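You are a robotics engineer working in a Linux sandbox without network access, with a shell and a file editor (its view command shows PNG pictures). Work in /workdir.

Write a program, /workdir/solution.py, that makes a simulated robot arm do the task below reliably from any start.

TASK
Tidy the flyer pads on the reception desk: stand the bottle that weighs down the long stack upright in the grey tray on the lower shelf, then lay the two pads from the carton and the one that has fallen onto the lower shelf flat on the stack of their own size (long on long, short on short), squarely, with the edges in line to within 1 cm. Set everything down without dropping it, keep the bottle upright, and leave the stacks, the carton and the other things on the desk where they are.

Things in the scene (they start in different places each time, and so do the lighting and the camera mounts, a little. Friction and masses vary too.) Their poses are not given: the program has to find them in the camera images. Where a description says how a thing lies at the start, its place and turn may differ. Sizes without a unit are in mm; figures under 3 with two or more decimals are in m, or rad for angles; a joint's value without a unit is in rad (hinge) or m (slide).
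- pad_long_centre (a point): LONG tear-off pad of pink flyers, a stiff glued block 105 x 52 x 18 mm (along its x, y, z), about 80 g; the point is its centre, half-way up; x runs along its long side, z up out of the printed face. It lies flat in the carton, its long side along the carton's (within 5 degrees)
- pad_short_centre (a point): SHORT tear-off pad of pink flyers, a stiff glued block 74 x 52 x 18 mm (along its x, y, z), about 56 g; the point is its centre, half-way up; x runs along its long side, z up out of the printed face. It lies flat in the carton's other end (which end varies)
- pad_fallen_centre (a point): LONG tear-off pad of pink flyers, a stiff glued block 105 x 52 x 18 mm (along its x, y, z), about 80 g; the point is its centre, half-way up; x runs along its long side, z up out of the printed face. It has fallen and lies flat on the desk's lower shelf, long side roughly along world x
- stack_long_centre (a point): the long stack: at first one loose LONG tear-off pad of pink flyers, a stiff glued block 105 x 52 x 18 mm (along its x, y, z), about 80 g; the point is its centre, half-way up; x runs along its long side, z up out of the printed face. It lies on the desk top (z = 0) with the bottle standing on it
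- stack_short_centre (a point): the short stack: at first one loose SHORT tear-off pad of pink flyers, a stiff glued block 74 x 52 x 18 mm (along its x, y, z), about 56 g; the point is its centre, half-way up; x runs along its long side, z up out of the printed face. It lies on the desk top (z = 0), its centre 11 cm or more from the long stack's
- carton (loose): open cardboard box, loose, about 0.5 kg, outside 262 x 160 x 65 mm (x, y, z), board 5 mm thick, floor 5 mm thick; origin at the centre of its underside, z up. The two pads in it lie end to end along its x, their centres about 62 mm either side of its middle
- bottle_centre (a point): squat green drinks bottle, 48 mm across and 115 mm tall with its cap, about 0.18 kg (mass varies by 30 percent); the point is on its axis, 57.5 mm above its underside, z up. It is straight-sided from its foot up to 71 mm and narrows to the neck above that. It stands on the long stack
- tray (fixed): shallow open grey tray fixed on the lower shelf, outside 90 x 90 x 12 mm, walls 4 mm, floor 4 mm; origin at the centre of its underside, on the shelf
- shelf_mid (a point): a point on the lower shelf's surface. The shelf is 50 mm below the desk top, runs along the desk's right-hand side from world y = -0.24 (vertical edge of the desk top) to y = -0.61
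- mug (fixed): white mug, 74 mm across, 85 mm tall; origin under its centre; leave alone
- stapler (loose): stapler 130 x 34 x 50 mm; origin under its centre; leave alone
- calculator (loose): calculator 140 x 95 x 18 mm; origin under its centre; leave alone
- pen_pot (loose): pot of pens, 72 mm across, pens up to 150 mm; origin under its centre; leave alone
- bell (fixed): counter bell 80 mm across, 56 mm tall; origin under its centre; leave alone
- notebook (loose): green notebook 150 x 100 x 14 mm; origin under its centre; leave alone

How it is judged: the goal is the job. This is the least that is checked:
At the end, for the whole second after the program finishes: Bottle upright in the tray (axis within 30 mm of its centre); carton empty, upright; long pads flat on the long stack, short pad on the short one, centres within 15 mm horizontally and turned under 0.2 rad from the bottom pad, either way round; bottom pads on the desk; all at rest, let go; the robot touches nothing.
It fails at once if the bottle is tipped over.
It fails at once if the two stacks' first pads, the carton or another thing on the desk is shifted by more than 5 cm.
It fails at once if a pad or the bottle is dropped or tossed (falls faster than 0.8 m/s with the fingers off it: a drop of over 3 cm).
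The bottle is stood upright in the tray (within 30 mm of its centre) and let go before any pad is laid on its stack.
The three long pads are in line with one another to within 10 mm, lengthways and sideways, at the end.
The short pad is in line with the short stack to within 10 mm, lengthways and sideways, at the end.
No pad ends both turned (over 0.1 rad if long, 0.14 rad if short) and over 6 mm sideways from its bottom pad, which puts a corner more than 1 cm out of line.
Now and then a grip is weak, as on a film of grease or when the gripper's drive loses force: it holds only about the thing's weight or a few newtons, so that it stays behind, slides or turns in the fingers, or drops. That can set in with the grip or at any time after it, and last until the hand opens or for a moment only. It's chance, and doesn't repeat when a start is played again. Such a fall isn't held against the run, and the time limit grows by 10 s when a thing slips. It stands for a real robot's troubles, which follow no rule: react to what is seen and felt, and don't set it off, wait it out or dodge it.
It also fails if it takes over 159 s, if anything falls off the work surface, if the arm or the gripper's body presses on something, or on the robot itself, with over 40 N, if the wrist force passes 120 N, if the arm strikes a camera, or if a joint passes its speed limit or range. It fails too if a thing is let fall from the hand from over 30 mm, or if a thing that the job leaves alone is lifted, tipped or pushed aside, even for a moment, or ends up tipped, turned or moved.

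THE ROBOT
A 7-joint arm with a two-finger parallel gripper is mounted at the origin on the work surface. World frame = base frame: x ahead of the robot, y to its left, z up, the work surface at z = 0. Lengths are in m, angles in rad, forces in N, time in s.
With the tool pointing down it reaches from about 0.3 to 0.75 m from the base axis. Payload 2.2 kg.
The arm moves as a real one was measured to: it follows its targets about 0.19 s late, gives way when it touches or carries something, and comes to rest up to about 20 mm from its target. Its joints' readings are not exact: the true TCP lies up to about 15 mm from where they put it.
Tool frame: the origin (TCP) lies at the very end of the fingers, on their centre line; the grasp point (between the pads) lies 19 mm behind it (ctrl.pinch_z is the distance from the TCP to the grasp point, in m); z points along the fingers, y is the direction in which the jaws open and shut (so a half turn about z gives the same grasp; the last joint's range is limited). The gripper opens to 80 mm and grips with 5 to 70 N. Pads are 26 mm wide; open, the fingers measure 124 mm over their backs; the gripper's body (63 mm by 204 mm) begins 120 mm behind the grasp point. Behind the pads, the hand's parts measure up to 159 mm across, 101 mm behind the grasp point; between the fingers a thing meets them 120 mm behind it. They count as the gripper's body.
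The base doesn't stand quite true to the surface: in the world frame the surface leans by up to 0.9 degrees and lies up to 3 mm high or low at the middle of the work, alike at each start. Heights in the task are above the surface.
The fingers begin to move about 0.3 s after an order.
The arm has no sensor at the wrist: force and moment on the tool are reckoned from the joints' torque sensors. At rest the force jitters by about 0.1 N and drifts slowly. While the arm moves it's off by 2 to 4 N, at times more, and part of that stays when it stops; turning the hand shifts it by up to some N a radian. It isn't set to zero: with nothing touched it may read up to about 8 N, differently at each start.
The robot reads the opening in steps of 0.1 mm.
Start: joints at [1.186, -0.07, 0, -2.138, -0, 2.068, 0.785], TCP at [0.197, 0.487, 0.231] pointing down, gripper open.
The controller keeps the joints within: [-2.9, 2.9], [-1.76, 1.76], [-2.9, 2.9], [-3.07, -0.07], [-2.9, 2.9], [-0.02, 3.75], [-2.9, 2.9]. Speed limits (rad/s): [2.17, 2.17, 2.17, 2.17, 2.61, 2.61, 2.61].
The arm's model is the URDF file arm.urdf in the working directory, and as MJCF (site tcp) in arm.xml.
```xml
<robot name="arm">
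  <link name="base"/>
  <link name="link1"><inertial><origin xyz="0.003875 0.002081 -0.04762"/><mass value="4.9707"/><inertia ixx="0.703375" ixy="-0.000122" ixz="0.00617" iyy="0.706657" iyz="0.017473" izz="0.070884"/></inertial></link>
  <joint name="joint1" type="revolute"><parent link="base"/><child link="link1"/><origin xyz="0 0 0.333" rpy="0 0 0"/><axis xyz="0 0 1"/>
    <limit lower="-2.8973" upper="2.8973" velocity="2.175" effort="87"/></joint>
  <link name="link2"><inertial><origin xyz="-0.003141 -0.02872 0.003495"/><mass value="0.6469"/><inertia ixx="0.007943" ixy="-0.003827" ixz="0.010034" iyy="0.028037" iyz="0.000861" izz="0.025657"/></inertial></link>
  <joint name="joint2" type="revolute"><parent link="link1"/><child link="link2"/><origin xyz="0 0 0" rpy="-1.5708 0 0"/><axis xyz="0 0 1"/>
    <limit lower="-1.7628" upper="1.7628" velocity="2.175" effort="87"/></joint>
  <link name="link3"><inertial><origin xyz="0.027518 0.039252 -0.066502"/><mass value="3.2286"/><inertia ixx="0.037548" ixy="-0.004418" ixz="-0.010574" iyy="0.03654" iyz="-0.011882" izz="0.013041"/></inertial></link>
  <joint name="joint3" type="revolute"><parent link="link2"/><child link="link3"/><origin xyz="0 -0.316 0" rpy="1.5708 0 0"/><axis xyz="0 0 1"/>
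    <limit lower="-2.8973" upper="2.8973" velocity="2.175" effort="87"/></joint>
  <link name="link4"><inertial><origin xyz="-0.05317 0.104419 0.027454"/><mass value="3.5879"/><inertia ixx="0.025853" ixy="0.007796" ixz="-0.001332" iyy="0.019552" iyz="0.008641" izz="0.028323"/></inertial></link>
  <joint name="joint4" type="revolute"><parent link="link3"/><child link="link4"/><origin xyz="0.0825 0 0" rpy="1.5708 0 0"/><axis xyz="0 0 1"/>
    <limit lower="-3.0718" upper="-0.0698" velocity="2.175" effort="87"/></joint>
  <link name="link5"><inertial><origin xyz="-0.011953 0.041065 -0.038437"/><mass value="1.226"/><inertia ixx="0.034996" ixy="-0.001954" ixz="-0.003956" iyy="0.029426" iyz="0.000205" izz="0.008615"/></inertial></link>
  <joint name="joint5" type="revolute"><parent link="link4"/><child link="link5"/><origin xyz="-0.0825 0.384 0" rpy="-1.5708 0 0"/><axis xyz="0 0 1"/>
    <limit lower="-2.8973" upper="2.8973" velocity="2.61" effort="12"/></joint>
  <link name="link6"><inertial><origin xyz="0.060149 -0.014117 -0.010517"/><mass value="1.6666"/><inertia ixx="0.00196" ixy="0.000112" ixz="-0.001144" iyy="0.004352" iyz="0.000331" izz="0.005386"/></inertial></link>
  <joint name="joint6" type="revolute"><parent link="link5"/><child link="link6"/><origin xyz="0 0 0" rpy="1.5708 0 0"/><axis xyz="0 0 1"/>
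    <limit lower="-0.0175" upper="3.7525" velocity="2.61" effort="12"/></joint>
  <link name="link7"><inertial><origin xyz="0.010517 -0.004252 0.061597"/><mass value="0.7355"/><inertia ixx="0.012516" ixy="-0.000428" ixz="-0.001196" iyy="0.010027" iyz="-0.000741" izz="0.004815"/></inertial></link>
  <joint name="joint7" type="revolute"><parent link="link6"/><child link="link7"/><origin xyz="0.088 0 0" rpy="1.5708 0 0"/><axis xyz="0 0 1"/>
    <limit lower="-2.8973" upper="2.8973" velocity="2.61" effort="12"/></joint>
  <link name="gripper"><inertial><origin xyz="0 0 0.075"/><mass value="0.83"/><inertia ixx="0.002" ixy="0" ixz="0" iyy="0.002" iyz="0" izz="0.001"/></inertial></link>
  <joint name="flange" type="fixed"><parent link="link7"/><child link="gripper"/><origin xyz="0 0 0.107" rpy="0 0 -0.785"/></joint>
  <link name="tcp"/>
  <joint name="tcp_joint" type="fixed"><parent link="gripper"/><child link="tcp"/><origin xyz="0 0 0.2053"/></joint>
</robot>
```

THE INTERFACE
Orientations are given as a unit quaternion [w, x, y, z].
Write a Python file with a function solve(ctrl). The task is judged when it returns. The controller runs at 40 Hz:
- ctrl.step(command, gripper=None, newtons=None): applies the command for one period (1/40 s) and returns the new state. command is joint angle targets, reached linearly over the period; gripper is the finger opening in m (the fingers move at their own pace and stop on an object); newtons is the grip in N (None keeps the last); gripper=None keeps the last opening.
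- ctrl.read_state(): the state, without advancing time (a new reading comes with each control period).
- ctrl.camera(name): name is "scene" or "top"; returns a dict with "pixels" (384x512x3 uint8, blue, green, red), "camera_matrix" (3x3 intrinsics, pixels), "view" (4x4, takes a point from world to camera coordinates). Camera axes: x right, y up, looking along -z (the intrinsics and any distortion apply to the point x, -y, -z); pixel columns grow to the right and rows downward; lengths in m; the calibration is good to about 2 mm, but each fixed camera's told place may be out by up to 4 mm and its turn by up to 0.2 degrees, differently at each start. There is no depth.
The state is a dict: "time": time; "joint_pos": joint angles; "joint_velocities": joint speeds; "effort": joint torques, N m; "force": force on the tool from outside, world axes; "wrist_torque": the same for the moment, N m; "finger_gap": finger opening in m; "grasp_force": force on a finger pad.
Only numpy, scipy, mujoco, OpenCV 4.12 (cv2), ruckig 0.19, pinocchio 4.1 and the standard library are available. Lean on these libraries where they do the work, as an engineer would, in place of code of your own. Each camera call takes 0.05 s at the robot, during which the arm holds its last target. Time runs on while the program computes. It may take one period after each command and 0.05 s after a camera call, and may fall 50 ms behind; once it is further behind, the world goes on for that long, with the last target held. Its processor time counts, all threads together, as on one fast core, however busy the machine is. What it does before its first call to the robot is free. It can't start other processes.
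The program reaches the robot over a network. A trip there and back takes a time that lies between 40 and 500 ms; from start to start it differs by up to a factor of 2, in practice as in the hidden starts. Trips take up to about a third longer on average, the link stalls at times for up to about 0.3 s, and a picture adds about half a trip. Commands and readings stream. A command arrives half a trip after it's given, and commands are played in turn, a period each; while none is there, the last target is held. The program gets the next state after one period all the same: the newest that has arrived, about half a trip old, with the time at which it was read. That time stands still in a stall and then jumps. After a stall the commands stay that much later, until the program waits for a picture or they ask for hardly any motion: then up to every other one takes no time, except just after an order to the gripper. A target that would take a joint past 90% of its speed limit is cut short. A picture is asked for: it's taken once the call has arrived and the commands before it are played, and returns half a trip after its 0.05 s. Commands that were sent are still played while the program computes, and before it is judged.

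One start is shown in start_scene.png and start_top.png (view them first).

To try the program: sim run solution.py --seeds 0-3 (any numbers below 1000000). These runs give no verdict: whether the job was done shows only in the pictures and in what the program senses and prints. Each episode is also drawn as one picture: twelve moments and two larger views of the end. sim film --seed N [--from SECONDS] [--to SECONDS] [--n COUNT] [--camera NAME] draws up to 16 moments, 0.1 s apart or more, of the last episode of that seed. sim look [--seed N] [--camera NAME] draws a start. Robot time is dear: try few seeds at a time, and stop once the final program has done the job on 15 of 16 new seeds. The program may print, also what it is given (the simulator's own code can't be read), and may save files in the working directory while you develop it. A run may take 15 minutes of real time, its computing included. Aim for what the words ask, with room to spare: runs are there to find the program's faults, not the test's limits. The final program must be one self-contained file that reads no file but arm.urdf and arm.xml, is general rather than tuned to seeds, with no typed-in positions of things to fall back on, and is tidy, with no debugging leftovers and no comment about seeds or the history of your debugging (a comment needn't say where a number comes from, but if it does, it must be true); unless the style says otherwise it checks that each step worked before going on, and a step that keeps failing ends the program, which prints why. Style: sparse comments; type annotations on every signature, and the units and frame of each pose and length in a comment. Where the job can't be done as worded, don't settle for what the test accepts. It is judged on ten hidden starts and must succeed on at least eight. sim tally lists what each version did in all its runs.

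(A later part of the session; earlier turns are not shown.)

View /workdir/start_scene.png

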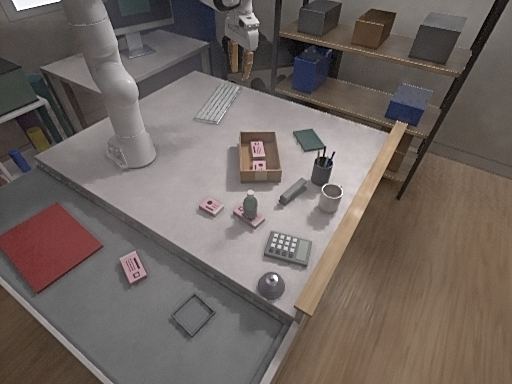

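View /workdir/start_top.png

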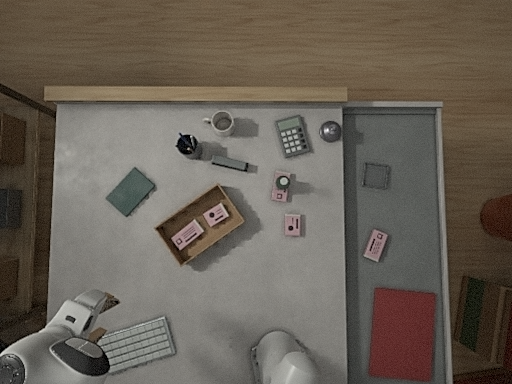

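```bash
cd /workdir && wc -l dev/src/*.py && cat dev/src/a_head.py dev/src/e_arm.py
```

```bash
cd /workdir && head -c 29000 dev/src/f_job.py
```

```bash
cd /workdir && tail -c +29001 dev/src/f_job.py; cat dev/fault.py; cat dev/trace.py
```

```bash
cd /workdir && cat dev/src/b_vision.py
```

```bash
cd /workdir && cat dev/src/d_find.py
```

```text
  187 dev/src/a_head.py
  225 dev/src/b_vision.py
  286 dev/src/d_find.py
  244 dev/src/e_arm.py
  562 dev/src/f_job.py
 1504 total
"""Tidy the flyer pads: stand the bottle in the tray, then lay each loose pad on its stack.

Lengths are in m, angles in rad, forces in N and times in s. Unless a comment says otherwise,
poses and points are in the desk frame: the world frame levelled so that the desk top is z = 0.
A pad's pose is at the centre of its printed face, the bottle's at the centre of its foot, the
carton's at the centre of its underside and the tool's at the TCP.
"""

from __future__ import annotations

from dataclasses import dataclass, field
from itertools import product
from typing import Any, Callable, Sequence

import cv2
import numpy as np
import pinocchio as pin
from scipy import fft
from scipy.optimize import least_squares
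from scipy.spatial import KDTree
from scipy.special import expit

Array = np.ndarray
Pose = pin.SE3
Face = tuple[str, Array]  # name of a colour; corners of a convex patch, m, in the thing's frame

# Sizes of the things, m.
LONG, SHORT, PAD_WIDTH, PAD_HEIGHT = 0.105, 0.074, 0.052, 0.018
BOTTLE_RADIUS, BOTTLE_HEIGHT = 0.024, 0.115
CARTON_LENGTH, CARTON_WIDTH, CARTON_HEIGHT, BOARD = 0.262, 0.160, 0.065, 0.005
TRAY_SIZE, TRAY_HEIGHT, TRAY_FLOOR = 0.090, 0.012, 0.004
# The shelf's level and the y of its two edges, m, desk frame.
SHELF_Z, DESK_EDGE_Y, SHELF_EDGE_Y = -0.050, -0.24, -0.61
# The part of the desk and shelf that is searched: (x, y) of two corners, m, desk frame.
AREA_MIN, AREA_MAX = np.array([0.24, SHELF_EDGE_Y + 0.03]), np.array([0.80, 0.64])

X, Y, Z, ROLL, PITCH, YAW = range(6)


class StepFailed(Exception):
    """A step did not work; the scene has to be looked at again."""


class GiveUp(Exception):
    """The job cannot be finished."""


# ---------------------------------------------------------------- geometry


def flat_pose(x: float, y: float, z: float, yaw: float = 0.0) -> Pose:
    return Pose(pin.rpy.rpyToMatrix(0.0, 0.0, float(yaw)), np.array([x, y, z], float))


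def twist(values: Array) -> Pose:
    """Pose from a shift (m) and a rotation vector (rad)."""
    return Pose(pin.exp3(np.array(values[3:], float)), np.array(values[:3], float))


def shifted(pose: Pose, x: float = 0.0, y: float = 0.0, z: float = 0.0) -> Pose:
    """The pose moved along the desk's axes, m."""
    return flat_pose(x, y, z) * pose


def at_height(pose: Pose, z: float) -> Pose:
    return shifted(pose, z=z - pose.translation[Z])


def yaw_of(pose: Pose) -> float:
    return float(np.arctan2(pose.rotation[1, 0], pose.rotation[0, 0]))


def tilt_of(pose: Pose) -> float:
    return float(np.arccos(np.clip(pose.rotation[2, 2], -1.0, 1.0)))


def levelled(pose: Pose, z: float) -> Pose:
    return flat_pose(*pose.translation[:2], z, yaw_of(pose))


def spacing(a: Pose, b: Pose) -> float:
    """Horizontal distance, m."""
    return float(np.linalg.norm((a.translation - b.translation)[:2]))


def wrap_half_turn(angle: float) -> float:
    return (angle + np.pi / 2) % np.pi - np.pi / 2


def apply(pose: Pose, points: Array) -> Array:
    return points @ pose.rotation.T + pose.translation


def block(xs: Sequence[float], ys: Sequence[float], zs: Sequence[float] = (0.0,)) -> Array:
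    return np.array(list(product(xs, ys, zs)), float)


def ring(radius: float, z: float, x: float = 0.0, y: float = 0.0) -> Array:
    angles = np.linspace(0, 2 * np.pi, 14, endpoint=False)
    return np.c_[x + radius * np.cos(angles), y + radius * np.sin(angles), np.full(14, z)]


# ---------------------------------------------------------------- how the things look
# Faces are listed front to back, in m, in each thing's own frame.


def pad_print(length: float) -> list[Face]:
    half = PAD_WIDTH / 2
    if length == LONG:
        faces = [("paper", block((0.0305, 0.0409), (-0.0059, 0.0045))),
                 ("ink", block((0.0275, 0.0439), (-0.0089, 0.0075))),
                 ("ink", block((-0.0262, 0.0175), (0.0117, 0.0163)))]
        faces += [("text", block((-0.033, 0.015), (y - 0.001, y + 0.001)))
                  for y in (0.002, -0.0046, -0.0116)]
    else:
        faces = [("ink", ring(0.0085, 0.0, 0.012, -0.0069)),
                 ("ink", block((-0.0192, 0.0109), (0.0125, 0.0173)))]
        faces += [("text", block((-0.0238, -0.0064), (y - 0.001, y + 0.001)))
                  for y in (0.000, -0.009)]
    return faces + [("glue", block((-length / 2, 0.0057 - length / 2), (-half, half))),
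                    ("paper", block((-length / 2, length / 2), (-half, half)))]


def pad_body(length: float) -> Array:
    return block((-length / 2, length / 2), (-PAD_WIDTH / 2, PAD_WIDTH / 2), (-PAD_HEIGHT, 0.0))


def pad_faces(length: float, eye: Array) -> list[Face]:
    """The pad as seen from `eye` (m, pad frame)."""
    body = pad_body(length)
    end = body[(body[:, X] * eye[X] > 0) | (body[:, Z] == 0)]
    return pad_print(length) + [("end", end), ("side", body)]


def bottle_faces() -> list[Face]:
    lid, shoulder = ring(0.0113, BOTTLE_HEIGHT), ring(BOTTLE_RADIUS, 0.069)
    return [("lid", lid), ("cap", np.r_[lid, ring(0.0113, 0.1005)]),
            ("shoulder", np.r_[ring(0.007, 0.093), ring(0.0155, 0.0845), shoulder])] + [
        (name, np.r_[shoulder, ring(BOTTLE_RADIUS, z)])
        for name, z in (("glass", 0.057), ("label", 0.0103), ("foot", 0.0))]


def bottle_body() -> Array:
    return np.r_[ring(BOTTLE_RADIUS, 0.0), ring(BOTTLE_RADIUS, 0.075), ring(0.012, BOTTLE_HEIGHT)]


# A finger's thickness at three distances from its end, and its half width, m.
FINGER_BACKS, FINGER_THICKNESS = (0.0, 0.080, 0.139), (0.002, 0.036, 0.040)
FINGER_HALF_WIDTH = 0.013


def finger_body(side: float, gap: float) -> Array:
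    """Corners of one finger (side = 1 or -1), m, tool frame."""
    return np.vstack([block((-FINGER_HALF_WIDTH, FINGER_HALF_WIDTH),
                            (side * gap / 2, side * (gap / 2 + thickness)), (-back,))
                      for back, thickness in zip(FINGER_BACKS, FINGER_THICKNESS)])


def finger_faces(gap: float, eye: Array) -> list[Face]:
    """The fingers as seen from `eye` (m, tool frame)."""
    faces = []
    for side in np.sign(eye[Y]) * np.array([1, -1]):
        finger = finger_body(side, gap)
        faces += [("ribs", finger[finger[:, X] * eye[X] > 0]), (f"finger {side}", finger)]
    return faces


def hand_solids(tool: Pose, gap: float) -> list[Array]:
    """Convex parts of the hand: the two fingers, the body and the wrist."""
    parts = [finger_body(1, gap), finger_body(-1, gap),
             block((-0.032, 0.032), (-0.102, 0.102), (-0.21, -0.135)),
             block((-0.06, 0.06), (-0.06, 0.06), (-0.45, -0.20))]
    return [apply(tool, part) for part in parts]


def carton_walls(carton: Pose, eye: Array) -> list[Array]:
    """The walls that stand between `eye` and the inside of the carton."""
    x, y, heights = CARTON_LENGTH / 2, CARTON_WIDTH / 2, (0.0, CARTON_HEIGHT)
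    ex, ey, _ = carton.actInv(eye)
    walls = []
    if abs(ex) > x:
        walls.append(block(np.sign(ex) * np.array([x - BOARD, x]), (-y, y), heights))
    if abs(ey) > y:
        walls.append(block((-x, x), np.sign(ey) * np.array([y - BOARD, y]), heights))
    return [apply(carton, wall) for wall in walls]


# ---------------------------------------------------------------- the arm

PERIOD = 1 / 40
LAG = 0.7  # longest wait from giving a command to reading its effect, s
GRIP_FORCE = 30.0  # N

# The arm behaves as a spring and damper to its target, at the joints and at the flange, with dry
# friction in the joints. Fitted to recorded motions; SI units, the flange's along world axes.
JOINT_STIFFNESS = np.array([40.0, 30, 50, 25, 35, 25, 10])
JOINT_DAMPING = np.array([5.3, 6.8, 5.3, 5.6, 3.3, 2.0, 1.0])
FLANGE_STIFFNESS = np.array([400.0] * 3 + [15.0] * 3)
FLANGE_DAMPING = np.array([37.0] * 3 + [2.0] * 3)
FRICTION = np.array([0.76, 0.78, 0.74, 0.85, 0.72, 0.85, 0.455])
FRICTION_PER_LOAD = np.array([0.0, 0.012, 0.0, 0.005, 0.0, 0.0, 0.0])
TORQUE_BIAS = np.array([0.05, 0.07, 0.05, -0.65, 0.09, 0.04, 0.07])
ROTOR_INERTIA = np.array([0.161, 0.236, 0.154, 0.104, 0.0567, 0.0485, 0.033])
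HAND_WEIGHT, HAND_MOMENT = 3.5, np.array([-0.24, -0.14, 0.0])  # not borne by the controller; N, N m
FLANGE_TO_TCP = 0.2053  # m

FAST, STEADY, SLOW, CREEP = 0.50, 0.25, 0.08, 0.03  # peak speeds of the tool, m/s
POINTING_DOWN, HALF_TURN = twist([0, 0, 0, np.pi, 0, 0]), twist([0, 0, 0, 0, 0, np.pi])
Leg = tuple[Pose, float]  # pose of the tool to be reached, and peak speed in m/s


class Kinematics:
    """The arm's geometry, corrected by where its fingers have been seen and have touched."""

    # One sigma of the joints' offsets (rad) and of the base's shift (m) and turn (rad).
    SIGMAS = np.array([0.007] * 7 + [0.004] * 3 + [0.006] * 3)

    def __init__(self) -> None:
        self.model = pin.buildModelFromUrdf("arm.urdf")
        self.data = self.model.createData()
        self.tcp = self.model.getFrameId("tcp")
        self.base = Pose.Identity()
        self.correction = np.zeros(13)
        self.observations: list[tuple[Array, Callable[[Pose], Array]]] = []

    def nominal(self, joints: Array) -> Pose:
        """The tool in the robot's own frame."""
        pin.forwardKinematics(self.model, self.data, joints)
        return pin.updateFramePlacement(self.model, self.data, self.tcp)

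    def jacobian(self, joints: Array) -> Array:
        return pin.computeFrameJacobian(self.model, self.data, joints, self.tcp,
                                        pin.LOCAL_WORLD_ALIGNED)

    def tool(self, joints: Array, correction: Array | None = None) -> Pose:
        correction = self.correction if correction is None else correction
        return self.base * twist(correction[7:]) * self.nominal(joints + correction[:7])

    def solve(self, tool: Pose, joints: Array) -> Array:
        """Joint readings near `joints` that put the tool there, without turning joint 3."""
        goal = (self.base * twist(self.correction[7:])).inverse() * tool
        joints = joints + self.correction[:7]
        for _ in range(20):
            now = self.nominal(joints)
            error = np.r_[goal.translation - now.translation,
                          pin.log3(goal.rotation @ now.rotation.T)]
            if np.abs(error).max() < 1e-7:
                return joints - self.correction[:7]
            jacobian = self.jacobian(joints) * [1, 1, 0, 1, 1, 1, 1]
            joints = joints + jacobian.T @ np.linalg.solve(
                jacobian @ jacobian.T + 1e-7 * np.eye(6), error)
        raise StepFailed("a pose is out of reach")

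    def observe(self, joints: Array, misfit: Callable[[Pose], Array]) -> None:
        """Add a measurement, as the tool's misfit in sigmas, and refit the correction."""
        self.observations.append((joints.copy(), misfit))

        def misfits(scaled: Array) -> Array:
            return np.concatenate([scaled] + [measure(self.tool(readings, scaled * self.SIGMAS))
                                              for readings, measure in self.observations])

        self.correction = self.SIGMAS * least_squares(
            misfits, self.correction / self.SIGMAS, loss="cauchy", f_scale=4, ftol=1e-4).x


class Arm:
    def __init__(self, ctrl: Any, kinematics: Kinematics) -> None:
        self.ctrl, self.kinematics = ctrl, kinematics
        self.state = ctrl.read_state()
        self.planned = self.joints
        self.sliding = np.zeros(7)  # share of each joint's friction being cancelled
        self.free_force = np.array(self.state["force"])  # reading with nothing touched, N
        self.load = 0.0  # weight in the fingers, N
        self.held_width = 0.0  # m; 0 when no grip is being watched

    @property
    def joints(self) -> Array:
        return np.array(self.state["joint_pos"])

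    @property
    def gap(self) -> float:
        return float(self.state["finger_gap"])

    @property
    def tool(self) -> Pose:
        return self.kinematics.tool(self.joints)

    def command(self, joints: Array, speeds: Array, accelerations: Array) -> Array:
        """The target that makes the sprung, sticky arm follow this motion."""
        model, data = self.kinematics.model, self.kinematics.data
        rotation = self.kinematics.nominal(joints).rotation.copy()
        jacobian = self.kinematics.jacobian(joints)
        jacobian[:3] += pin.skew(rotation[:, Z] * FLANGE_TO_TCP) @ jacobian[3:]
        gravity = pin.computeGeneralizedGravity(model, data, joints).copy()
        self.sliding += np.clip(np.clip(speeds / 0.004, -1, 1) - self.sliding, -0.5, 0.5)
        weight = np.r_[0, 0, HAND_WEIGHT + self.load, np.cross(rotation @ HAND_MOMENT, [0, 0, 1])]
        torque = (pin.rnea(model, data, joints, speeds, accelerations) - gravity
                  + ROTOR_INERTIA * accelerations + JOINT_DAMPING * speeds + TORQUE_BIAS
                  + (FRICTION + FRICTION_PER_LOAD * np.abs(gravity)) * self.sliding
                  + jacobian.T @ (FLANGE_DAMPING * (jacobian @ speeds) + weight))
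        stiffness = np.diag(JOINT_STIFFNESS) + jacobian.T * FLANGE_STIFFNESS @ jacobian
        return joints + np.linalg.solve(stiffness, torque)

    def hold(self, seconds: float, gap: float | None = None, newtons: float | None = None) -> None:
        for _ in range(round(seconds / PERIOD)):
            target = self.command(self.planned, np.zeros(7), np.zeros(7))
            self.state = self.ctrl.step(target, gap, newtons)
            gap = newtons = None

    def settle(self) -> None:
        """Wait until the readings show the arm at rest, then plan on from where it is."""
        start = self.state["time"]
        while self.state["time"] < start + LAG or (
                np.abs(self.state["joint_velocities"]).max() > 0.02
                and self.state["time"] < start + 3 * LAG):
            self.hold(PERIOD)
        self.planned = self.joints

    def look(self, camera: str) -> dict[str, Array]:
        self.hold(0.15)
        shot = self.ctrl.camera(camera)
        self.state = self.ctrl.read_state()
        self.planned = self.joints
        return shot

    def plan(self, legs: Sequence[Leg], stretch: float = 1.0) -> Array:
        """Joint readings, one row a period, along straight legs with rounded corners."""
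        pose = origin = self.kinematics.tool(self.planned)
        pieces, end, previous = [], 0.0, 0.0
        for goal, speed in legs:
            shift = goal.translation - pose.translation
            turn = pin.log3(goal.rotation @ pose.rotation.T)
            distance, angle = np.linalg.norm(shift), np.linalg.norm(turn)
            duration = stretch * max(0.3, 1.875 * distance / speed, np.sqrt(4.0 * distance),
                                     1.3 * angle, np.sqrt(1.2 * angle))
            start = end - 0.25 * min(duration, previous)
            pieces.append((start, duration, np.r_[shift, turn]))
            pose, end, previous = goal, start + duration, duration
        path = [self.planned]
        for now in np.arange(PERIOD, end + PERIOD, PERIOD):
            position, rotation = origin.translation.copy(), origin.rotation
            for start, duration, change in pieces:
                u = min(max((now - start) / duration, 0.0), 1.0)
                done = change * u ** 3 * (10 - 15 * u + 6 * u * u)
                position, rotation = position + done[:3], pin.exp3(done[3:]) @ rotation
            path.append(self.kinematics.solve(Pose(rotation, position), path[-1]))
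        model, path = self.kinematics.model, np.array(path)
        if np.any(path < model.lowerPositionLimit + 0.08) or np.any(
                path > model.upperPositionLimit - 0.08):
            raise StepFailed("a pose is beyond a joint's range")
        haste = np.max(np.abs(np.diff(path, axis=0)) / PERIOD / model.velocityLimit) / 0.62
        return self.plan(legs, stretch * haste * 1.02) if haste > 1 else path

    def move(self, *legs: Leg, guarded: bool = True) -> None:
        """Follow the legs; stop if the grip is lost or, when guarded, something is struck."""
        path = self.plan(legs)
        path = np.r_[path[:1], path, path[-1:]]
        speeds = np.gradient(path, PERIOD, axis=0)
        fresh_from, pressing = self.state["time"] + LAG, 0
        for joints, speed, acceleration in zip(path, speeds, np.gradient(speeds, PERIOD, axis=0)):
            self.state = self.ctrl.step(self.command(joints, speed, acceleration))
            self.planned = joints
            self.check_grip()
            force = np.linalg.norm(self.state["force"] - self.free_force)
            pressing = pressing + 1 if force > 22 and self.state["time"] > fresh_from else 0
            if guarded and pressing > 4:
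                self.planned = self.joints
                raise StepFailed("the hand ran into something")

    def touch_down(self, goal: Pose, doubt: float, approach: Sequence[Leg] = ()) -> None:
        """Come down until blocked, expecting that within `doubt` (m) of `goal`, and ease off."""
        approach = [*approach, (shifted(goal, z=doubt), SLOW)]
        for _ in range(4):
            goal = shifted(goal, z=-0.007)
            self.move(*approach, (goal, CREEP))
            self.settle()
            self.check_grip()
            if self.tool.translation[Z] > goal.translation[Z] + 0.003:
                return
            approach = []
        raise StepFailed("no surface was felt where one should be")

    def check_grip(self) -> None:
        if self.gap < self.held_width - 0.007:
            raise StepFailed("the thing slipped in the fingers")

    def work_fingers(self, gap: float, newtons: float | None = None) -> None:
        self.hold(PERIOD, gap, newtons)
        start, gaps = self.state["time"], []
        while self.state["time"] < start + LAG + 0.3 or (
                np.ptp(gaps[-4:]) > 0.0005 and self.state["time"] < start + 3):
            self.hold(PERIOD)
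            gaps.append(self.gap)
        self.planned = self.joints

    def grip(self, width: float, weight: float) -> None:
        """Close on a thing of this width (m) and weight (N); grip again if the force is lacking."""
        for _ in range(3):
            self.work_fingers(0.0, GRIP_FORCE)
            if abs(self.gap - width) > 0.006:
                raise StepFailed(f"the fingers closed to {self.gap:.3f} m, not {width:.3f} m")
            if self.state["grasp_force"] > GRIP_FORCE / 2:
                self.held_width, self.load = self.gap, weight
                return
            self.release(width + 0.01)
        raise StepFailed("the grip stays weak")

    def release(self, gap: float) -> None:
        self.held_width = self.load = 0.0
        for _ in range(3):
            self.work_fingers(gap)
            if self.gap > gap - 0.004:
                return
        raise GiveUp("the fingers do not open")

    def handier(self, pose: Pose, grip: Pose = Pose.Identity()) -> Pose:
        """The pose or its half turn, whichever suits the last joint better.

        `pose` is that of a thing held at `grip` in the tool frame; by default the tool's own.
        """
        now = self.kinematics.tool(self.planned)
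        swing = np.arctan2(*pose.translation[1::-1]) - np.arctan2(*now.translation[1::-1])

        def cost(option: Pose) -> float:
            turn = (yaw_of(option * grip.inverse()) - yaw_of(now) + np.pi) % (2 * np.pi) - np.pi
            last_joint = abs(self.planned[6] + swing - turn)
            return abs(turn) + 0.3 * last_joint + 10 * (last_joint > 2.5)

        return min((pose, pose * HALF_TURN), key=cost)
```

```text
# ---------------------------------------------------------------- planning grasps and routes

PAD_GRIP_HEIGHT, BOTTLE_GRIP_HEIGHT = 0.004, 0.030  # of the TCP above the thing's underside, m


def outline_points(corners: Array) -> Array:
    """Points about 4 mm apart round a closed polygon."""
    return np.vstack([np.linspace(a, b, 2 + int(np.linalg.norm(b - a) / 0.004))
                      for a, b in zip(corners, np.roll(corners, -1, axis=0))])


def rim_points(pose: Pose, length: float, width: float, z: float = 0.0) -> Array:
    """Points round a rectangle (m) that lies at the height z (m) in the frame `pose`."""
    corners = block((-length / 2, length / 2), (-width / 2, width / 2), (z,))[[0, 1, 3, 2]]
    return apply(pose, outline_points(corners))


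def finger_room(tool: Pose, gap: float, obstacles: Array) -> float:
    """Least distance from the fingers to the obstacle points, m; negative when they clash."""
    x, y, z = apply(tool.inverse(), obstacles).T
    outward = np.abs(y) - gap / 2
    thickness = np.interp(-z, FINGER_BACKS, FINGER_THICKNESS)
    distance = np.max([np.abs(x) - FINGER_HALF_WIDTH, -outward, outward - thickness], axis=0)
    return float(distance[z < 0.001].min(initial=1.0))


def plan_pad_grasp(pad: Pad, obstacles: Array) -> tuple[float, Pose, float]:
    """Least room left round the fingers (m), the tool's pose and the opening (m)."""
    obstacles = obstacles[np.linalg.norm((obstacles - pad.pose.translation)[:, :2], axis=1) < 0.12]
    # For a leaning pad the hand tips half-way now, and as far the other way to lay it flat.
    roll, pitch, yaw = pin.rpy.matrixToRpy(pad.pose.rotation)
    rotation = pin.rpy.rpyToMatrix(roll, pitch / 2, yaw) @ POINTING_DOWN.rotation
    depth = PAD_HEIGHT - PAD_GRIP_HEIGHT - FINGER_HALF_WIDTH * abs(np.sin(pitch / 2)) / 2
    options = []
    for along, aside, gap in product(np.array([0, -0.1, 0.1, -0.2, 0.2]) * pad.length,
                                     (0, -0.002, 0.002, -0.005, 0.005),
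                                     (0.076, 0.072, 0.068, 0.064, 0.060)):
        tool = Pose(rotation, pad.pose.act(np.array([along, aside, -depth])))
        room = min(finger_room(tool, gap, obstacles) - 0.002, (gap - PAD_WIDTH) / 2 - abs(aside))
        options.append((room - 0.25 * abs(along), room, tool, gap))
    return max(options, key=lambda option: option[0])[1:]


def plan_drag(pad: Pad, obstacles: Array) -> Array | None:
    """A slide (x, y in m) over free floor that leaves a hemmed-in pad with room to be gripped."""
    best = (0.0, None)
    for distance, angle in product((0.035, 0.055), np.arange(12) * np.pi / 6):
        shift = distance * np.array([np.cos(angle), np.sin(angle)])
        stages = [shifted(pad.pose, *(share * shift)) for share in (0.3, 0.65, 1.0)]
        if not any(np.any(np.all(np.abs(apply(stage.inverse(), obstacles)[:, :2])
                                 < (pad.length / 2, PAD_WIDTH / 2), axis=1)) for stage in stages):
            room = plan_pad_grasp(Pad(pad.length, stages[-1]), obstacles)[0]
            # Toward the robot is better: the desk's other things stand at the back.
            merit = min(room, 0.007) - 0.02 * (distance + shift[X])
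            if merit > best[0]:
                best = (merit, shift)
    return best[1]


def plan_route(start: Pose, goal: Pose, obstacles: Array, berth: float) -> list[Pose]:
    """Poses leading to `goal` that keep `berth` (m) aside of the obstacle points if they can."""
    tree = KDTree(obstacles[:, :2])
    a, b = start.translation[:2], goal.translation[:2]

    def cost(bend: Array) -> float:
        total = 0.0
        for first, second in ((a, bend), (bend, b)):
            intrusion = np.maximum(0, berth - tree.query(np.linspace(first, second, 25))[0])
            total += np.linalg.norm(second - first) * (1 + 20 * intrusion.mean() / berth)
        return total

    bend = min((np.array(point) for point in product(
        np.arange(0.33, max(a[X], b[X]) + 0.04, 0.025), np.linspace(a[Y], b[Y], 9))), key=cost)
    if cost(bend) + 0.06 > cost((a + b) / 2):
        return [goal]
    share = np.linalg.norm(bend - a) / (np.linalg.norm(bend - a) + np.linalg.norm(b - bend))
    rotation = Pose.Interpolate(start, goal, float(share)).rotation
    return [Pose(rotation, np.r_[bend, start.translation[Z]]), goal]


# ---------------------------------------------------------------- what is known of the desk

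IN_LINE = 0.0065  # largest offset of a pad's edges that is left uncorrected after letting go, m


@dataclass
class Stack:
    length: float  # m
    wanted: int
    pads: list[Pad] = field(default_factory=list)  # bottom first
    in_view: bool = False  # whether the last survey saw its top pad

    def next_pose(self) -> Pose:
        """Where the next pad belongs: over the mean of those already there."""
        x, y, _ = np.mean([pad.pose.translation for pad in self.pads], axis=0)
        return flat_pose(x, y, PAD_HEIGHT * (len(self.pads) + 1), yaw_of(self.pads[0].pose))


def out_of_line(pose: Pose, under: Pose, length: float) -> float:
    """Largest offset of a pad's edges from those of another, m."""
    x, y, _ = np.abs(under.actInv(pose.translation))
    turn = abs(wrap_half_turn(yaw_of(pose) - yaw_of(under)))
    return float(max(x + turn * PAD_WIDTH / 2, y + turn * length / 2))


class Desk:
    """The poses of the things, as last seen; made from the first pair of camera shots."""

    def __init__(self, shots: dict[str, dict[str, Array]]) -> None:
        self.cameras: dict[str, Camera] = {}
        for name, shot in shots.items():
            camera = Camera(shot["camera_matrix"], Pose(np.linalg.inv(shot["view"])))
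            camera.saturation = Picture(shot["pixels"], camera).pad_magenta() / PAD_MAGENTA
            self.cameras[name] = camera
        top, scene = (self.picture(name, shots[name]) for name in ("top", "scene"))
        self.carton = find_carton(top)
        self.bottle = find_standing_bottle(top, scene, None)
        self.cameras["top"], self.cameras["scene"], self.robot_base = align_cameras(
            top.camera, scene.camera, self.pads_seen_twice(top, scene))

        top, scene = (self.picture(name, shots[name]) for name in ("top", "scene"))
        self.carton, self.tray = find_carton(top), find_tray(scene)
        self.bottle_start = at_height(self.bottle, PAD_HEIGHT)
        self.stacks = {LONG: Stack(LONG, 3), SHORT: Stack(SHORT, 2)}
        self.loose: list[Pad] = []
        self.update(top, scene)
        self.bare_spot = self.find_bare_spot(top)

    def picture(self, name: str, shot: dict[str, Array]) -> Picture:
        return Picture(shot["pixels"], self.cameras[name])

    def pads_seen_twice(self, top: Picture, scene: Picture) -> list[tuple[Pose, Pose]]:
        clear = scene.clear_of(self.screens())
        pairs = []
        for pad in self.pads_from_above(top):
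            score, pose = match_print(scene, clear, pad.length, [pad.pose], 0.02, 0.6)
            if score > 0.7:
                pairs.append((pad.pose, fit_pad([(scene, clear)], Pad(pad.length, pose), ON_PLANE)))
        if not pairs:
            raise StepFailed("no pad is seen by both cameras")
        return pairs

    def pads_from_above(self, top: Picture) -> list[Pad]:
        """All but a pad that the bottle stands on."""
        return [pad for pad in find_pads_from_above(top, self.carton, [self.bottle_solid()])
                if spacing(pad.pose, self.bottle) > 0.065]

    def find_bare_spot(self, top: Picture) -> Pose:
        """A patch of empty desk near the bottle."""
        clear = top.clear_of(self.solids() + [apply(self.bottle, ring(0.1, 0.0))]).astype(np.float32)
        grey = np.log(np.maximum(top.grey, 1))

        def cost(spot: Pose) -> float:
            patch = (spot, (0.07, 0.07), 0.005)
            return (spacing(spot, self.bottle) + 2 * top.rectify(grey, *patch).std()
                    + 5 * (1 - top.rectify(clear, *patch).mean()))

        return min((flat_pose(x, y, 0.0) for x in np.arange(0.32, 0.51, 0.03)
                    for y in np.arange(DESK_EDGE_Y + 0.08, 0.3, 0.03)), key=cost)

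    def update(self, top: Picture, scene: Picture) -> None:
        """Find the bottle and the pads anew, in pictures that the arm is out of."""
        self.bottle = find_standing_bottle(top, scene, self.bottle_start)
        self.loose = []
        for stack in self.stacks.values():
            stack.in_view = False
        for pad in self.pads_from_above(top):
            pad.pose = find_height(top, scene, pad, self.screens())
            self.file_pad(pad, scene)
        for stack in self.stacks.values():
            if stack.pads:
                self.account_for(stack, top, scene)

    def file_pad(self, pad: Pad, scene: Picture) -> None:
        """Enter a pad as the top of its stack, or as loose."""
        stack, place = self.stacks[pad.length], pad.pose.translation
        floor = floor_under(place, self.carton)
        level = round((place[Z] - floor) / PAD_HEIGHT) - 1
        height = floor + PAD_HEIGHT * (level + 1)
        is_flat = tilt_of(pad.pose) < 0.13 and abs(place[Z] - height) < 0.006
        if is_flat:
            pad.pose = levelled(scene.camera.slide(pad.pose, height), height)
        if stack.pads:
            on_stack = spacing(pad.pose, stack.pads[0].pose) < 0.045
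        else:
            on_stack = pad.length == SHORT or spacing(pad.pose, self.bottle_start) < 0.06
        if is_flat and floor == 0.0 and on_stack and 0 <= level <= len(stack.pads):
            del stack.pads[level:]
            # The scene camera also measures the pad in the hand, so its errors cancel.
            clear = scene.clear_of(self.screens() + self.other_stack(stack))
            pad.pose = fit_pad([(scene, clear)], pad, ON_PLANE, stack.pads)
            if all(out_of_line(pad.pose, under.pose, pad.length) < IN_LINE for under in stack.pads):
                stack.pads.append(pad)
                stack.in_view = True
                return
        self.loose.append(pad)

    def account_for(self, stack: Stack, top: Picture, scene: Picture) -> None:
        """Check that the stack is in its place, and look harder for a pad of it that is missing."""
        if top.rectify(top.magenta, stack.pads[0].pose, (0.03, 0.02)).max() < PINK:
            raise GiveUp("a stack has been knocked from its place")
        if sum(pad.length == stack.length for pad in self.all_pads()) < stack.wanted:
            known = [pad.solid() for pad in self.all_pads()] + [self.bottle_solid()]
            pad = find_leaning_pad(top, scene, stack.length, self.carton, known)
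            if pad is not None:
                self.loose.append(pad)

    def bottle_in_tray(self) -> bool:
        x, y, z = np.abs(self.tray.actInv(self.bottle.translation))
        return bool(max(x, y) < 0.02 and z < 0.008 and tilt_of(self.bottle) < 0.12)

    def steps_left(self) -> int:
        return (not self.bottle_in_tray()) + sum(stack.wanted - len(stack.pads)
                                                 for stack in self.stacks.values())

    def all_pads(self) -> list[Pad]:
        return self.loose + [pad for stack in self.stacks.values() for pad in stack.pads]

    def bottle_solid(self) -> Array:
        return apply(self.bottle, bottle_body())

    def screens(self) -> list[Array]:
        """Solids that can hide a pad from the scene camera."""
        return carton_walls(self.carton, self.cameras["scene"].eye) + [self.bottle_solid()]

    def other_stack(self, stack: Stack) -> list[Array]:
        return [pad.solid() for other in self.stacks.values() if other is not stack
                for pad in other.pads]

    def solids(self) -> list[Array]:
        """The coloured things, with a disc for the long stack while the bottle hides it."""
        carton = block((-CARTON_LENGTH / 2, CARTON_LENGTH / 2),
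                       (-CARTON_WIDTH / 2, CARTON_WIDTH / 2), (0.0, CARTON_HEIGHT))
        solids = [pad.solid() for pad in self.all_pads()] + [apply(self.carton, carton)]
        if not self.stacks[LONG].pads:
            solids.append(apply(self.bottle_start, ring(0.07, 0.0)))
        return solids + [self.bottle_solid()]

    def pad_and_carton_rims(self, but: Pad | None = None) -> Array:
        return np.vstack([rim_points(self.carton, CARTON_LENGTH - inset, CARTON_WIDTH - inset,
                                     CARTON_HEIGHT) for inset in (0.0, 2 * BOARD)]
                         + [rim_points(pad.pose, pad.length, PAD_WIDTH)
                            for pad in self.all_pads() if pad is not but])

    def obstacles(self, but: Pad | None = None) -> Array:
        """Points on the upper edges of whatever the fingers might meet."""
        return np.r_[self.pad_and_carton_rims(but), self.bottle_solid(),
                     rim_points(self.tray, TRAY_SIZE, TRAY_SIZE, TRAY_HEIGHT - TRAY_FLOOR),
                     outline_points(block((AREA_MIN[X], AREA_MAX[X]), (DESK_EDGE_Y,)))]


# ---------------------------------------------------------------- the job

PAD_WEIGHTS, BOTTLE_WEIGHT = {LONG: 0.8, SHORT: 0.55}, 1.8  # N
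TRAVEL_Z, CARRY_Z = 0.160, 0.105  # of the TCP: above everything, and above all but the pens; m
LOOKOUT_X, LOOKOUT_Z = 0.29, 0.20  # with the TCP drawn back to here the arm hides nothing; m
MAX_SWING = 0.6  # largest tilt of the hand at which a pad is set down, rad
MAX_FAILURES = 7


class Job:
    desk: Desk

    def __init__(self, ctrl: Any) -> None:
        self.arm = Arm(ctrl, Kinematics())
        self.failures = 0

    def picture(self, name: str) -> Picture:
        return self.desk.picture(name, self.arm.look(name))

    def rise(self) -> Leg:
        here = self.arm.tool
        return at_height(here, max(TRAVEL_Z, here.translation[Z])), FAST

    def facing_camera(self, place: Pose, z: float) -> Pose:
        """The tool over `place` at height z (m), with both fingers in the scene camera's view."""
        x, y, _ = self.desk.cameras["scene"].eye - place.translation
        return self.arm.handier(flat_pose(*place.translation[:2], z, np.arctan2(y, x))
                                * POINTING_DOWN)

    # ---- surveying and calibrating

    def first_survey(self) -> None:
        self.desk = Desk({name: self.arm.look(name) for name in ("top", "scene")})
        self.arm.kinematics.base = self.desk.robot_base

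    def survey(self) -> None:
        arm = self.arm
        lookout = flat_pose(LOOKOUT_X, np.clip(arm.tool.translation[Y], -0.1, 0.15), LOOKOUT_Z)
        arm.move(self.rise(), (arm.handier(lookout * POINTING_DOWN), FAST), guarded=False)
        top, scene = self.picture("top"), self.picture("scene")
        arm.free_force = np.array(arm.state["force"])
        self.desk.update(top, scene)

    def sight_fingers(self, doubt: float) -> bool:
        """Correct the kinematics from the fingers, if seen within `doubt` pixels of their place."""
        scene = self.picture("scene")
        arm, camera = self.arm, scene.camera
        seen = find_fingers(scene, arm.tool, arm.gap, self.desk.solids())
        if seen is None:
            return False
        pixel = camera.project(seen.translation)
        if np.linalg.norm(pixel - camera.project(arm.tool.translation)) > doubt:
            return False
        arm.kinematics.observe(arm.joints,
                               lambda tool: (camera.project(tool.translation) - pixel) / 0.4)
        return True

    def note_touch(self, z: float) -> None:
        """Correct the kinematics from the fingertips resting on the level z (m)."""
        tips = block((-FINGER_HALF_WIDTH, FINGER_HALF_WIDTH), np.array([-0.5, 0.5]) * self.arm.gap)
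        self.arm.kinematics.observe(
            self.arm.joints, lambda tool: np.array([apply(tool, tips)[:, Z].min() - z]) / 0.001)

    def calibrate_hand(self) -> None:
        """See the fingers above bare desk, touch it, and see them above the tray."""
        arm, spot, tray = self.arm, self.desk.bare_spot, self.desk.tray
        arm.hold(PERIOD, 0.074, GRIP_FORCE)
        arm.move(self.rise(), (self.facing_camera(spot, TRAVEL_Z + 0.02), FAST),
                 (self.facing_camera(spot, 0.045 + 0.025 * self.failures), STEADY))
        if not self.sight_fingers(9.0):
            raise StepFailed("the fingers were not seen")
        arm.touch_down(at_height(arm.tool, 0.0), 0.012)
        self.note_touch(0.0)
        arm.move(self.rise(), (self.facing_camera(tray, TRAVEL_Z), FAST),
                 (self.facing_camera(tray, 0.06), FAST))
        self.sight_fingers(8.0)

    # ---- the bottle

    def bottle_goal(self) -> Pose:
        """The tray's centre, or a little off it to leave room for gripping a pad beside it."""
        tray = self.desk.tray
        goal = flat_pose(*tray.translation)
        for pad in self.desk.loose:
            lack = 0.115 - spacing(pad.pose, tray)
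            if lack > 0:
                away = (tray.translation - pad.pose.translation)[:2]
                goal = shifted(goal, *(min(lack, 0.008) * away / np.linalg.norm(away)))
        return goal

    def move_bottle(self) -> None:
        arm, bottle = self.arm, self.desk.bottle
        foot = bottle.translation[Z]
        arm.hold(PERIOD, 0.076)
        over = self.facing_camera(bottle, foot + BOTTLE_HEIGHT + 0.02)
        arm.move(self.rise(), (at_height(over, TRAVEL_Z), FAST), (over, STEADY))
        self.sight_fingers(3.5)
        arm.move((over, STEADY), (at_height(over, foot + BOTTLE_GRIP_HEIGHT), 0.15))
        arm.grip(2 * BOTTLE_RADIUS, BOTTLE_WEIGHT)

        grip = arm.tool.inverse() * flat_pose(*arm.tool.translation[:2], foot)
        carry_z = max(foot, floor_under(bottle.translation, self.desk.carton) + PAD_HEIGHT) + 0.02
        arm.move((shifted(arm.tool, z=carry_z - foot), STEADY))
        scene = self.picture("scene")
        arm.check_grip()
        expected = arm.tool * grip
        slip = expected.inverse() * find_held_bottle(scene, expected, hand_solids(arm.tool, arm.gap))
        if slip.translation[Z] < -0.012 or tilt_of(slip) > 0.2:
            raise StepFailed("the bottle did not come up with the hand")

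        # Low, and round the pads: should it slide down, it has little to fall and nothing to sweep.
        goal, rims = self.bottle_goal(), self.desk.pad_and_carton_rims()
        route = plan_route(expected, at_height(goal, carry_z), rims[rims[:, Z] > min(foot, 0.0)],
                           BOTTLE_RADIUS + 0.015) + [shifted(goal, z=0.03)]
        arm.touch_down(goal * grip.inverse(), 0.008,
                       [(pose * grip.inverse(), STEADY) for pose in route])
        arm.release(0.074)
        arm.move((shifted(arm.tool, z=BOTTLE_HEIGHT - BOTTLE_GRIP_HEIGHT), STEADY), guarded=False)

    # ---- the pads

    def drag_pad(self, pad: Pad, shift: Array) -> None:
        """Slide the pad by `shift` (x, y in m), pressing on it with shut fingers."""
        arm = self.arm
        tool = arm.handier(pad.pose * flat_pose(0, 0, 0, np.pi / 2) * POINTING_DOWN)
        arm.hold(PERIOD, 0.004)
        arm.touch_down(tool, 0.006, [(at_height(tool, TRAVEL_Z), FAST),
                                     (shifted(tool, z=0.02), STEADY)])
        pressing = shifted(arm.tool, z=-0.007)
        arm.move((pressing, CREEP), (shifted(pressing, *shift), SLOW))
        arm.settle()
        arm.move(self.rise(), guarded=False)

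    def pick_pad(self, pad: Pad) -> Pose:
        """Grip the pad; returns its pose in the tool frame."""
        arm, obstacles = self.arm, self.desk.obstacles(but=pad)
        floor = floor_under(pad.pose.translation, self.desk.carton)
        on_floor = tilt_of(pad.pose) < 0.01 and pad.pose.translation[Z] < floor + PAD_HEIGHT + 0.006
        room, grasp, gap = plan_pad_grasp(pad, obstacles)
        if room < 0.002 and on_floor and (shift := plan_drag(pad, obstacles)) is not None:
            self.drag_pad(pad, shift)
            raise StepFailed("a pad had to be dragged clear before it could be gripped")
        if room < -0.004:
            raise StepFailed("there is no room for the fingers beside a pad")

        grasp = arm.handier(grasp)
        arm.hold(PERIOD, gap)
        approach = [(at_height(grasp, TRAVEL_Z - 0.02), FAST)]
        # The carton has the fingers' colour, so they are looked for there only after a failure.
        if floor != BOARD or self.failures:
            over = at_height(grasp, floor + 0.125)
            arm.move(*approach, (over, FAST))
            self.sight_fingers(2.5)
            approach = [(over, STEADY)]
        approach.append((shifted(grasp, z=PAD_HEIGHT), STEADY))
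        if on_floor:
            arm.touch_down(at_height(grasp, floor), 0.006, approach)
            if arm.tool.translation[Z] > floor + 0.010:
                raise StepFailed("a finger landed on something on its way down beside the pad")
            self.note_touch(floor)
            approach = []
        arm.move(*approach, (grasp, SLOW))
        arm.grip(PAD_WIDTH, PAD_WEIGHTS[pad.length])
        self.desk.loose.remove(pad)
        grip = grasp.inverse() * pad.pose
        grip.translation[Y] = 0.0  # the jaws have centred it
        return grip

    def viewing_pose(self, stack: Stack, grip: Pose) -> Pose:
        """The tool above the stack, turned no more than the scene camera needs to see the pad."""
        arm, options = self.arm, []
        for turn in (0.0, 0.3, -0.3, 0.6, -0.6, 0.9, -0.9):
            pose = arm.handier(stack.next_pose() * flat_pose(0, 0, 0, turn), grip)
            tool = at_height(pose * grip.inverse(), CARRY_Z)
            share = share_in_view(self.desk.cameras["scene"], Pad(stack.length, tool * grip),
                                  hand_solids(tool, arm.gap))
            options.append((min(share, 0.7) - 0.12 * abs(turn), tool))
        return max(options, key=lambda option: option[0])[1]

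    def carry_to_stack(self, stack: Stack, grip: Pose) -> None:
        """Lift the held pad clear of the carton and take it, round the bottle, to be looked at."""
        arm = self.arm
        lifted = at_height(arm.tool, CARRY_Z + stack.length / 2 * np.sin(tilt_of(arm.tool * grip)))
        route = plan_route(lifted, self.viewing_pose(stack, grip), self.desk.bottle_solid(), 0.05)
        arm.move((lifted, STEADY), *((pose, 0.35) for pose in route))

    def look_at_held_pad(self, stack: Stack, grip: Pose, resting: bool) -> Pose | None:
        """The pose of the pad held at `grip` (tool frame), if the scene camera can make it out."""
        arm = self.arm
        scene = self.picture("scene")
        arm.check_grip()
        expected = Pad(stack.length, arm.tool * grip)
        hidden = hand_solids(arm.tool, arm.gap)
        if resting:
            hidden += self.desk.other_stack(stack)
            return find_pad_near(scene, expected, hidden, 0.006, stack.pads)
        if not stack.in_view:  # what covered it may have shifted it
            uppermost = stack.pads[-1]
            pose = find_pad_near(scene, uppermost, hidden + [expected.solid()], 0.02, stack.pads[:-1])
            uppermost.pose = uppermost.pose if pose is None else pose
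        return find_hanging_pad(scene, expected, hidden)

    def put_aside(self, grip: Pose) -> None:
        """Take a pad that has swung to bare desk, and tip the hand to level it as far as is safe."""
        arm = self.arm
        pose = arm.tool * grip
        level = flat_pose(*self.desk.bare_spot.translation[:2], CARRY_Z, yaw_of(pose)) * grip.inverse()
        upright = levelled(level, CARRY_Z) * POINTING_DOWN
        arm.move((Pose.Interpolate(upright, level, MAX_SWING / (np.pi - tilt_of(grip))), STEADY))

    def lay_pad(self, pad: Pad) -> None:
        arm, stack = self.arm, self.desk.stacks[pad.length]
        grip = self.pick_pad(pad)
        self.carry_to_stack(stack, grip)
        seen = self.look_at_held_pad(stack, grip, resting=False)
        seen_from = arm.tool
        if seen is not None:
            grip = seen_from.inverse() * seen
            if np.pi - tilt_of(grip) > MAX_SWING:
                self.put_aside(grip)
                raise StepFailed("the pad has swung in the fingers")

        goal = arm.handier(stack.next_pose(), grip)
        resting_z = goal.translation[Z] + 0.001
        approach = [(at_height(goal * grip.inverse(), CARRY_Z), STEADY),
                    (shifted(goal, z=0.018) * grip.inverse(), STEADY)]
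        for _ in range(3):
            arm.touch_down(goal * grip.inverse(), 0.007, approach)
            excess = (arm.tool * grip).translation[Z] - resting_z
            if not -0.012 < excess < 0.02:
                raise StepFailed("the pad did not come to rest on the stack")
            if seen is not None:  # the touch gives the pad's height, which one camera could not
                seen = self.desk.cameras["scene"].slide(seen, seen.translation[Z] - excess)
                grip, seen = seen_from.inverse() * seen, None
            grip = arm.tool.inverse() * at_height(arm.tool * grip, resting_z)
            measured = self.look_at_held_pad(stack, grip, resting=True)
            if measured is not None:
                grip = arm.tool.inverse() * measured
            if out_of_line(arm.tool * grip, goal, pad.length) < 0.0035:
                break
            approach = [(shifted(arm.tool, z=0.007), SLOW)]
        obstacles = self.desk.obstacles()
        arm.release(max((gap for gap in (0.072, 0.068, 0.064)
                         if finger_room(arm.tool, gap, obstacles) > 0.004), default=0.060))

    # ---- the order of the work, and what to do when a step fails

    def next_step(self) -> None:
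        desk = self.desk
        if not desk.bottle_in_tray():
            self.move_bottle()
            return
        todo = [pad for pad in desk.loose
                if 0 < len(desk.stacks[pad.length].pads) < desk.stacks[pad.length].wanted]
        if not todo:
            raise StepFailed("a pad is missing from view, or does not lie print up")
        # A pad that lies on something else goes first.
        self.lay_pad(max(todo, key=lambda pad: round(
            pad.pose.translation[Z] - floor_under(pad.pose.translation, desk.carton), 3)))

    def recover(self) -> None:
        """Set down whatever is still in the fingers, and open them."""
        arm = self.arm
        arm.held_width = 0.0
        arm.settle()
        while arm.load and arm.gap > 0.008 and arm.tool.translation[Z] > SHELF_Z:
            goal = shifted(arm.tool, z=-0.018)
            arm.move((goal, 2 * CREEP), guarded=False)
            arm.settle()
            if arm.tool.translation[Z] > goal.translation[Z] + 0.004:
                break
        if arm.gap < 0.056:
            arm.release(0.066)

    def count_failure(self, problem: str) -> None:
        self.failures += 1
        print(f"{self.arm.state['time']:.0f} s: {problem}")
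        if self.failures == MAX_FAILURES:
            raise GiveUp(f"{MAX_FAILURES} steps have failed, the last because {problem}")

    def attempt(self, step: Callable[[], None]) -> bool:
        try:
            step()
        except StepFailed as problem:
            self.recover()
            self.count_failure(str(problem))
            return False
        return True

    def insist(self, step: Callable[[], None]) -> None:
        while not self.attempt(step):
            pass

    def run(self) -> None:
        self.insist(self.first_survey)
        self.insist(self.calibrate_hand)
        while steps_left := self.desk.steps_left():
            completed = self.attempt(self.next_step)
            self.insist(self.survey)
            if completed and self.desk.steps_left() >= steps_left:
                self.count_failure("what was set down is not in its place")


def solve(ctrl: Any) -> None:
    cv2.setNumThreads(1)
    try:
        Job(ctrl).run()
    except (StepFailed, GiveUp) as problem:
        print(f"Stopped: {problem}")
    else:
        print("The bottle stands in the tray and the pads are stacked.")
```

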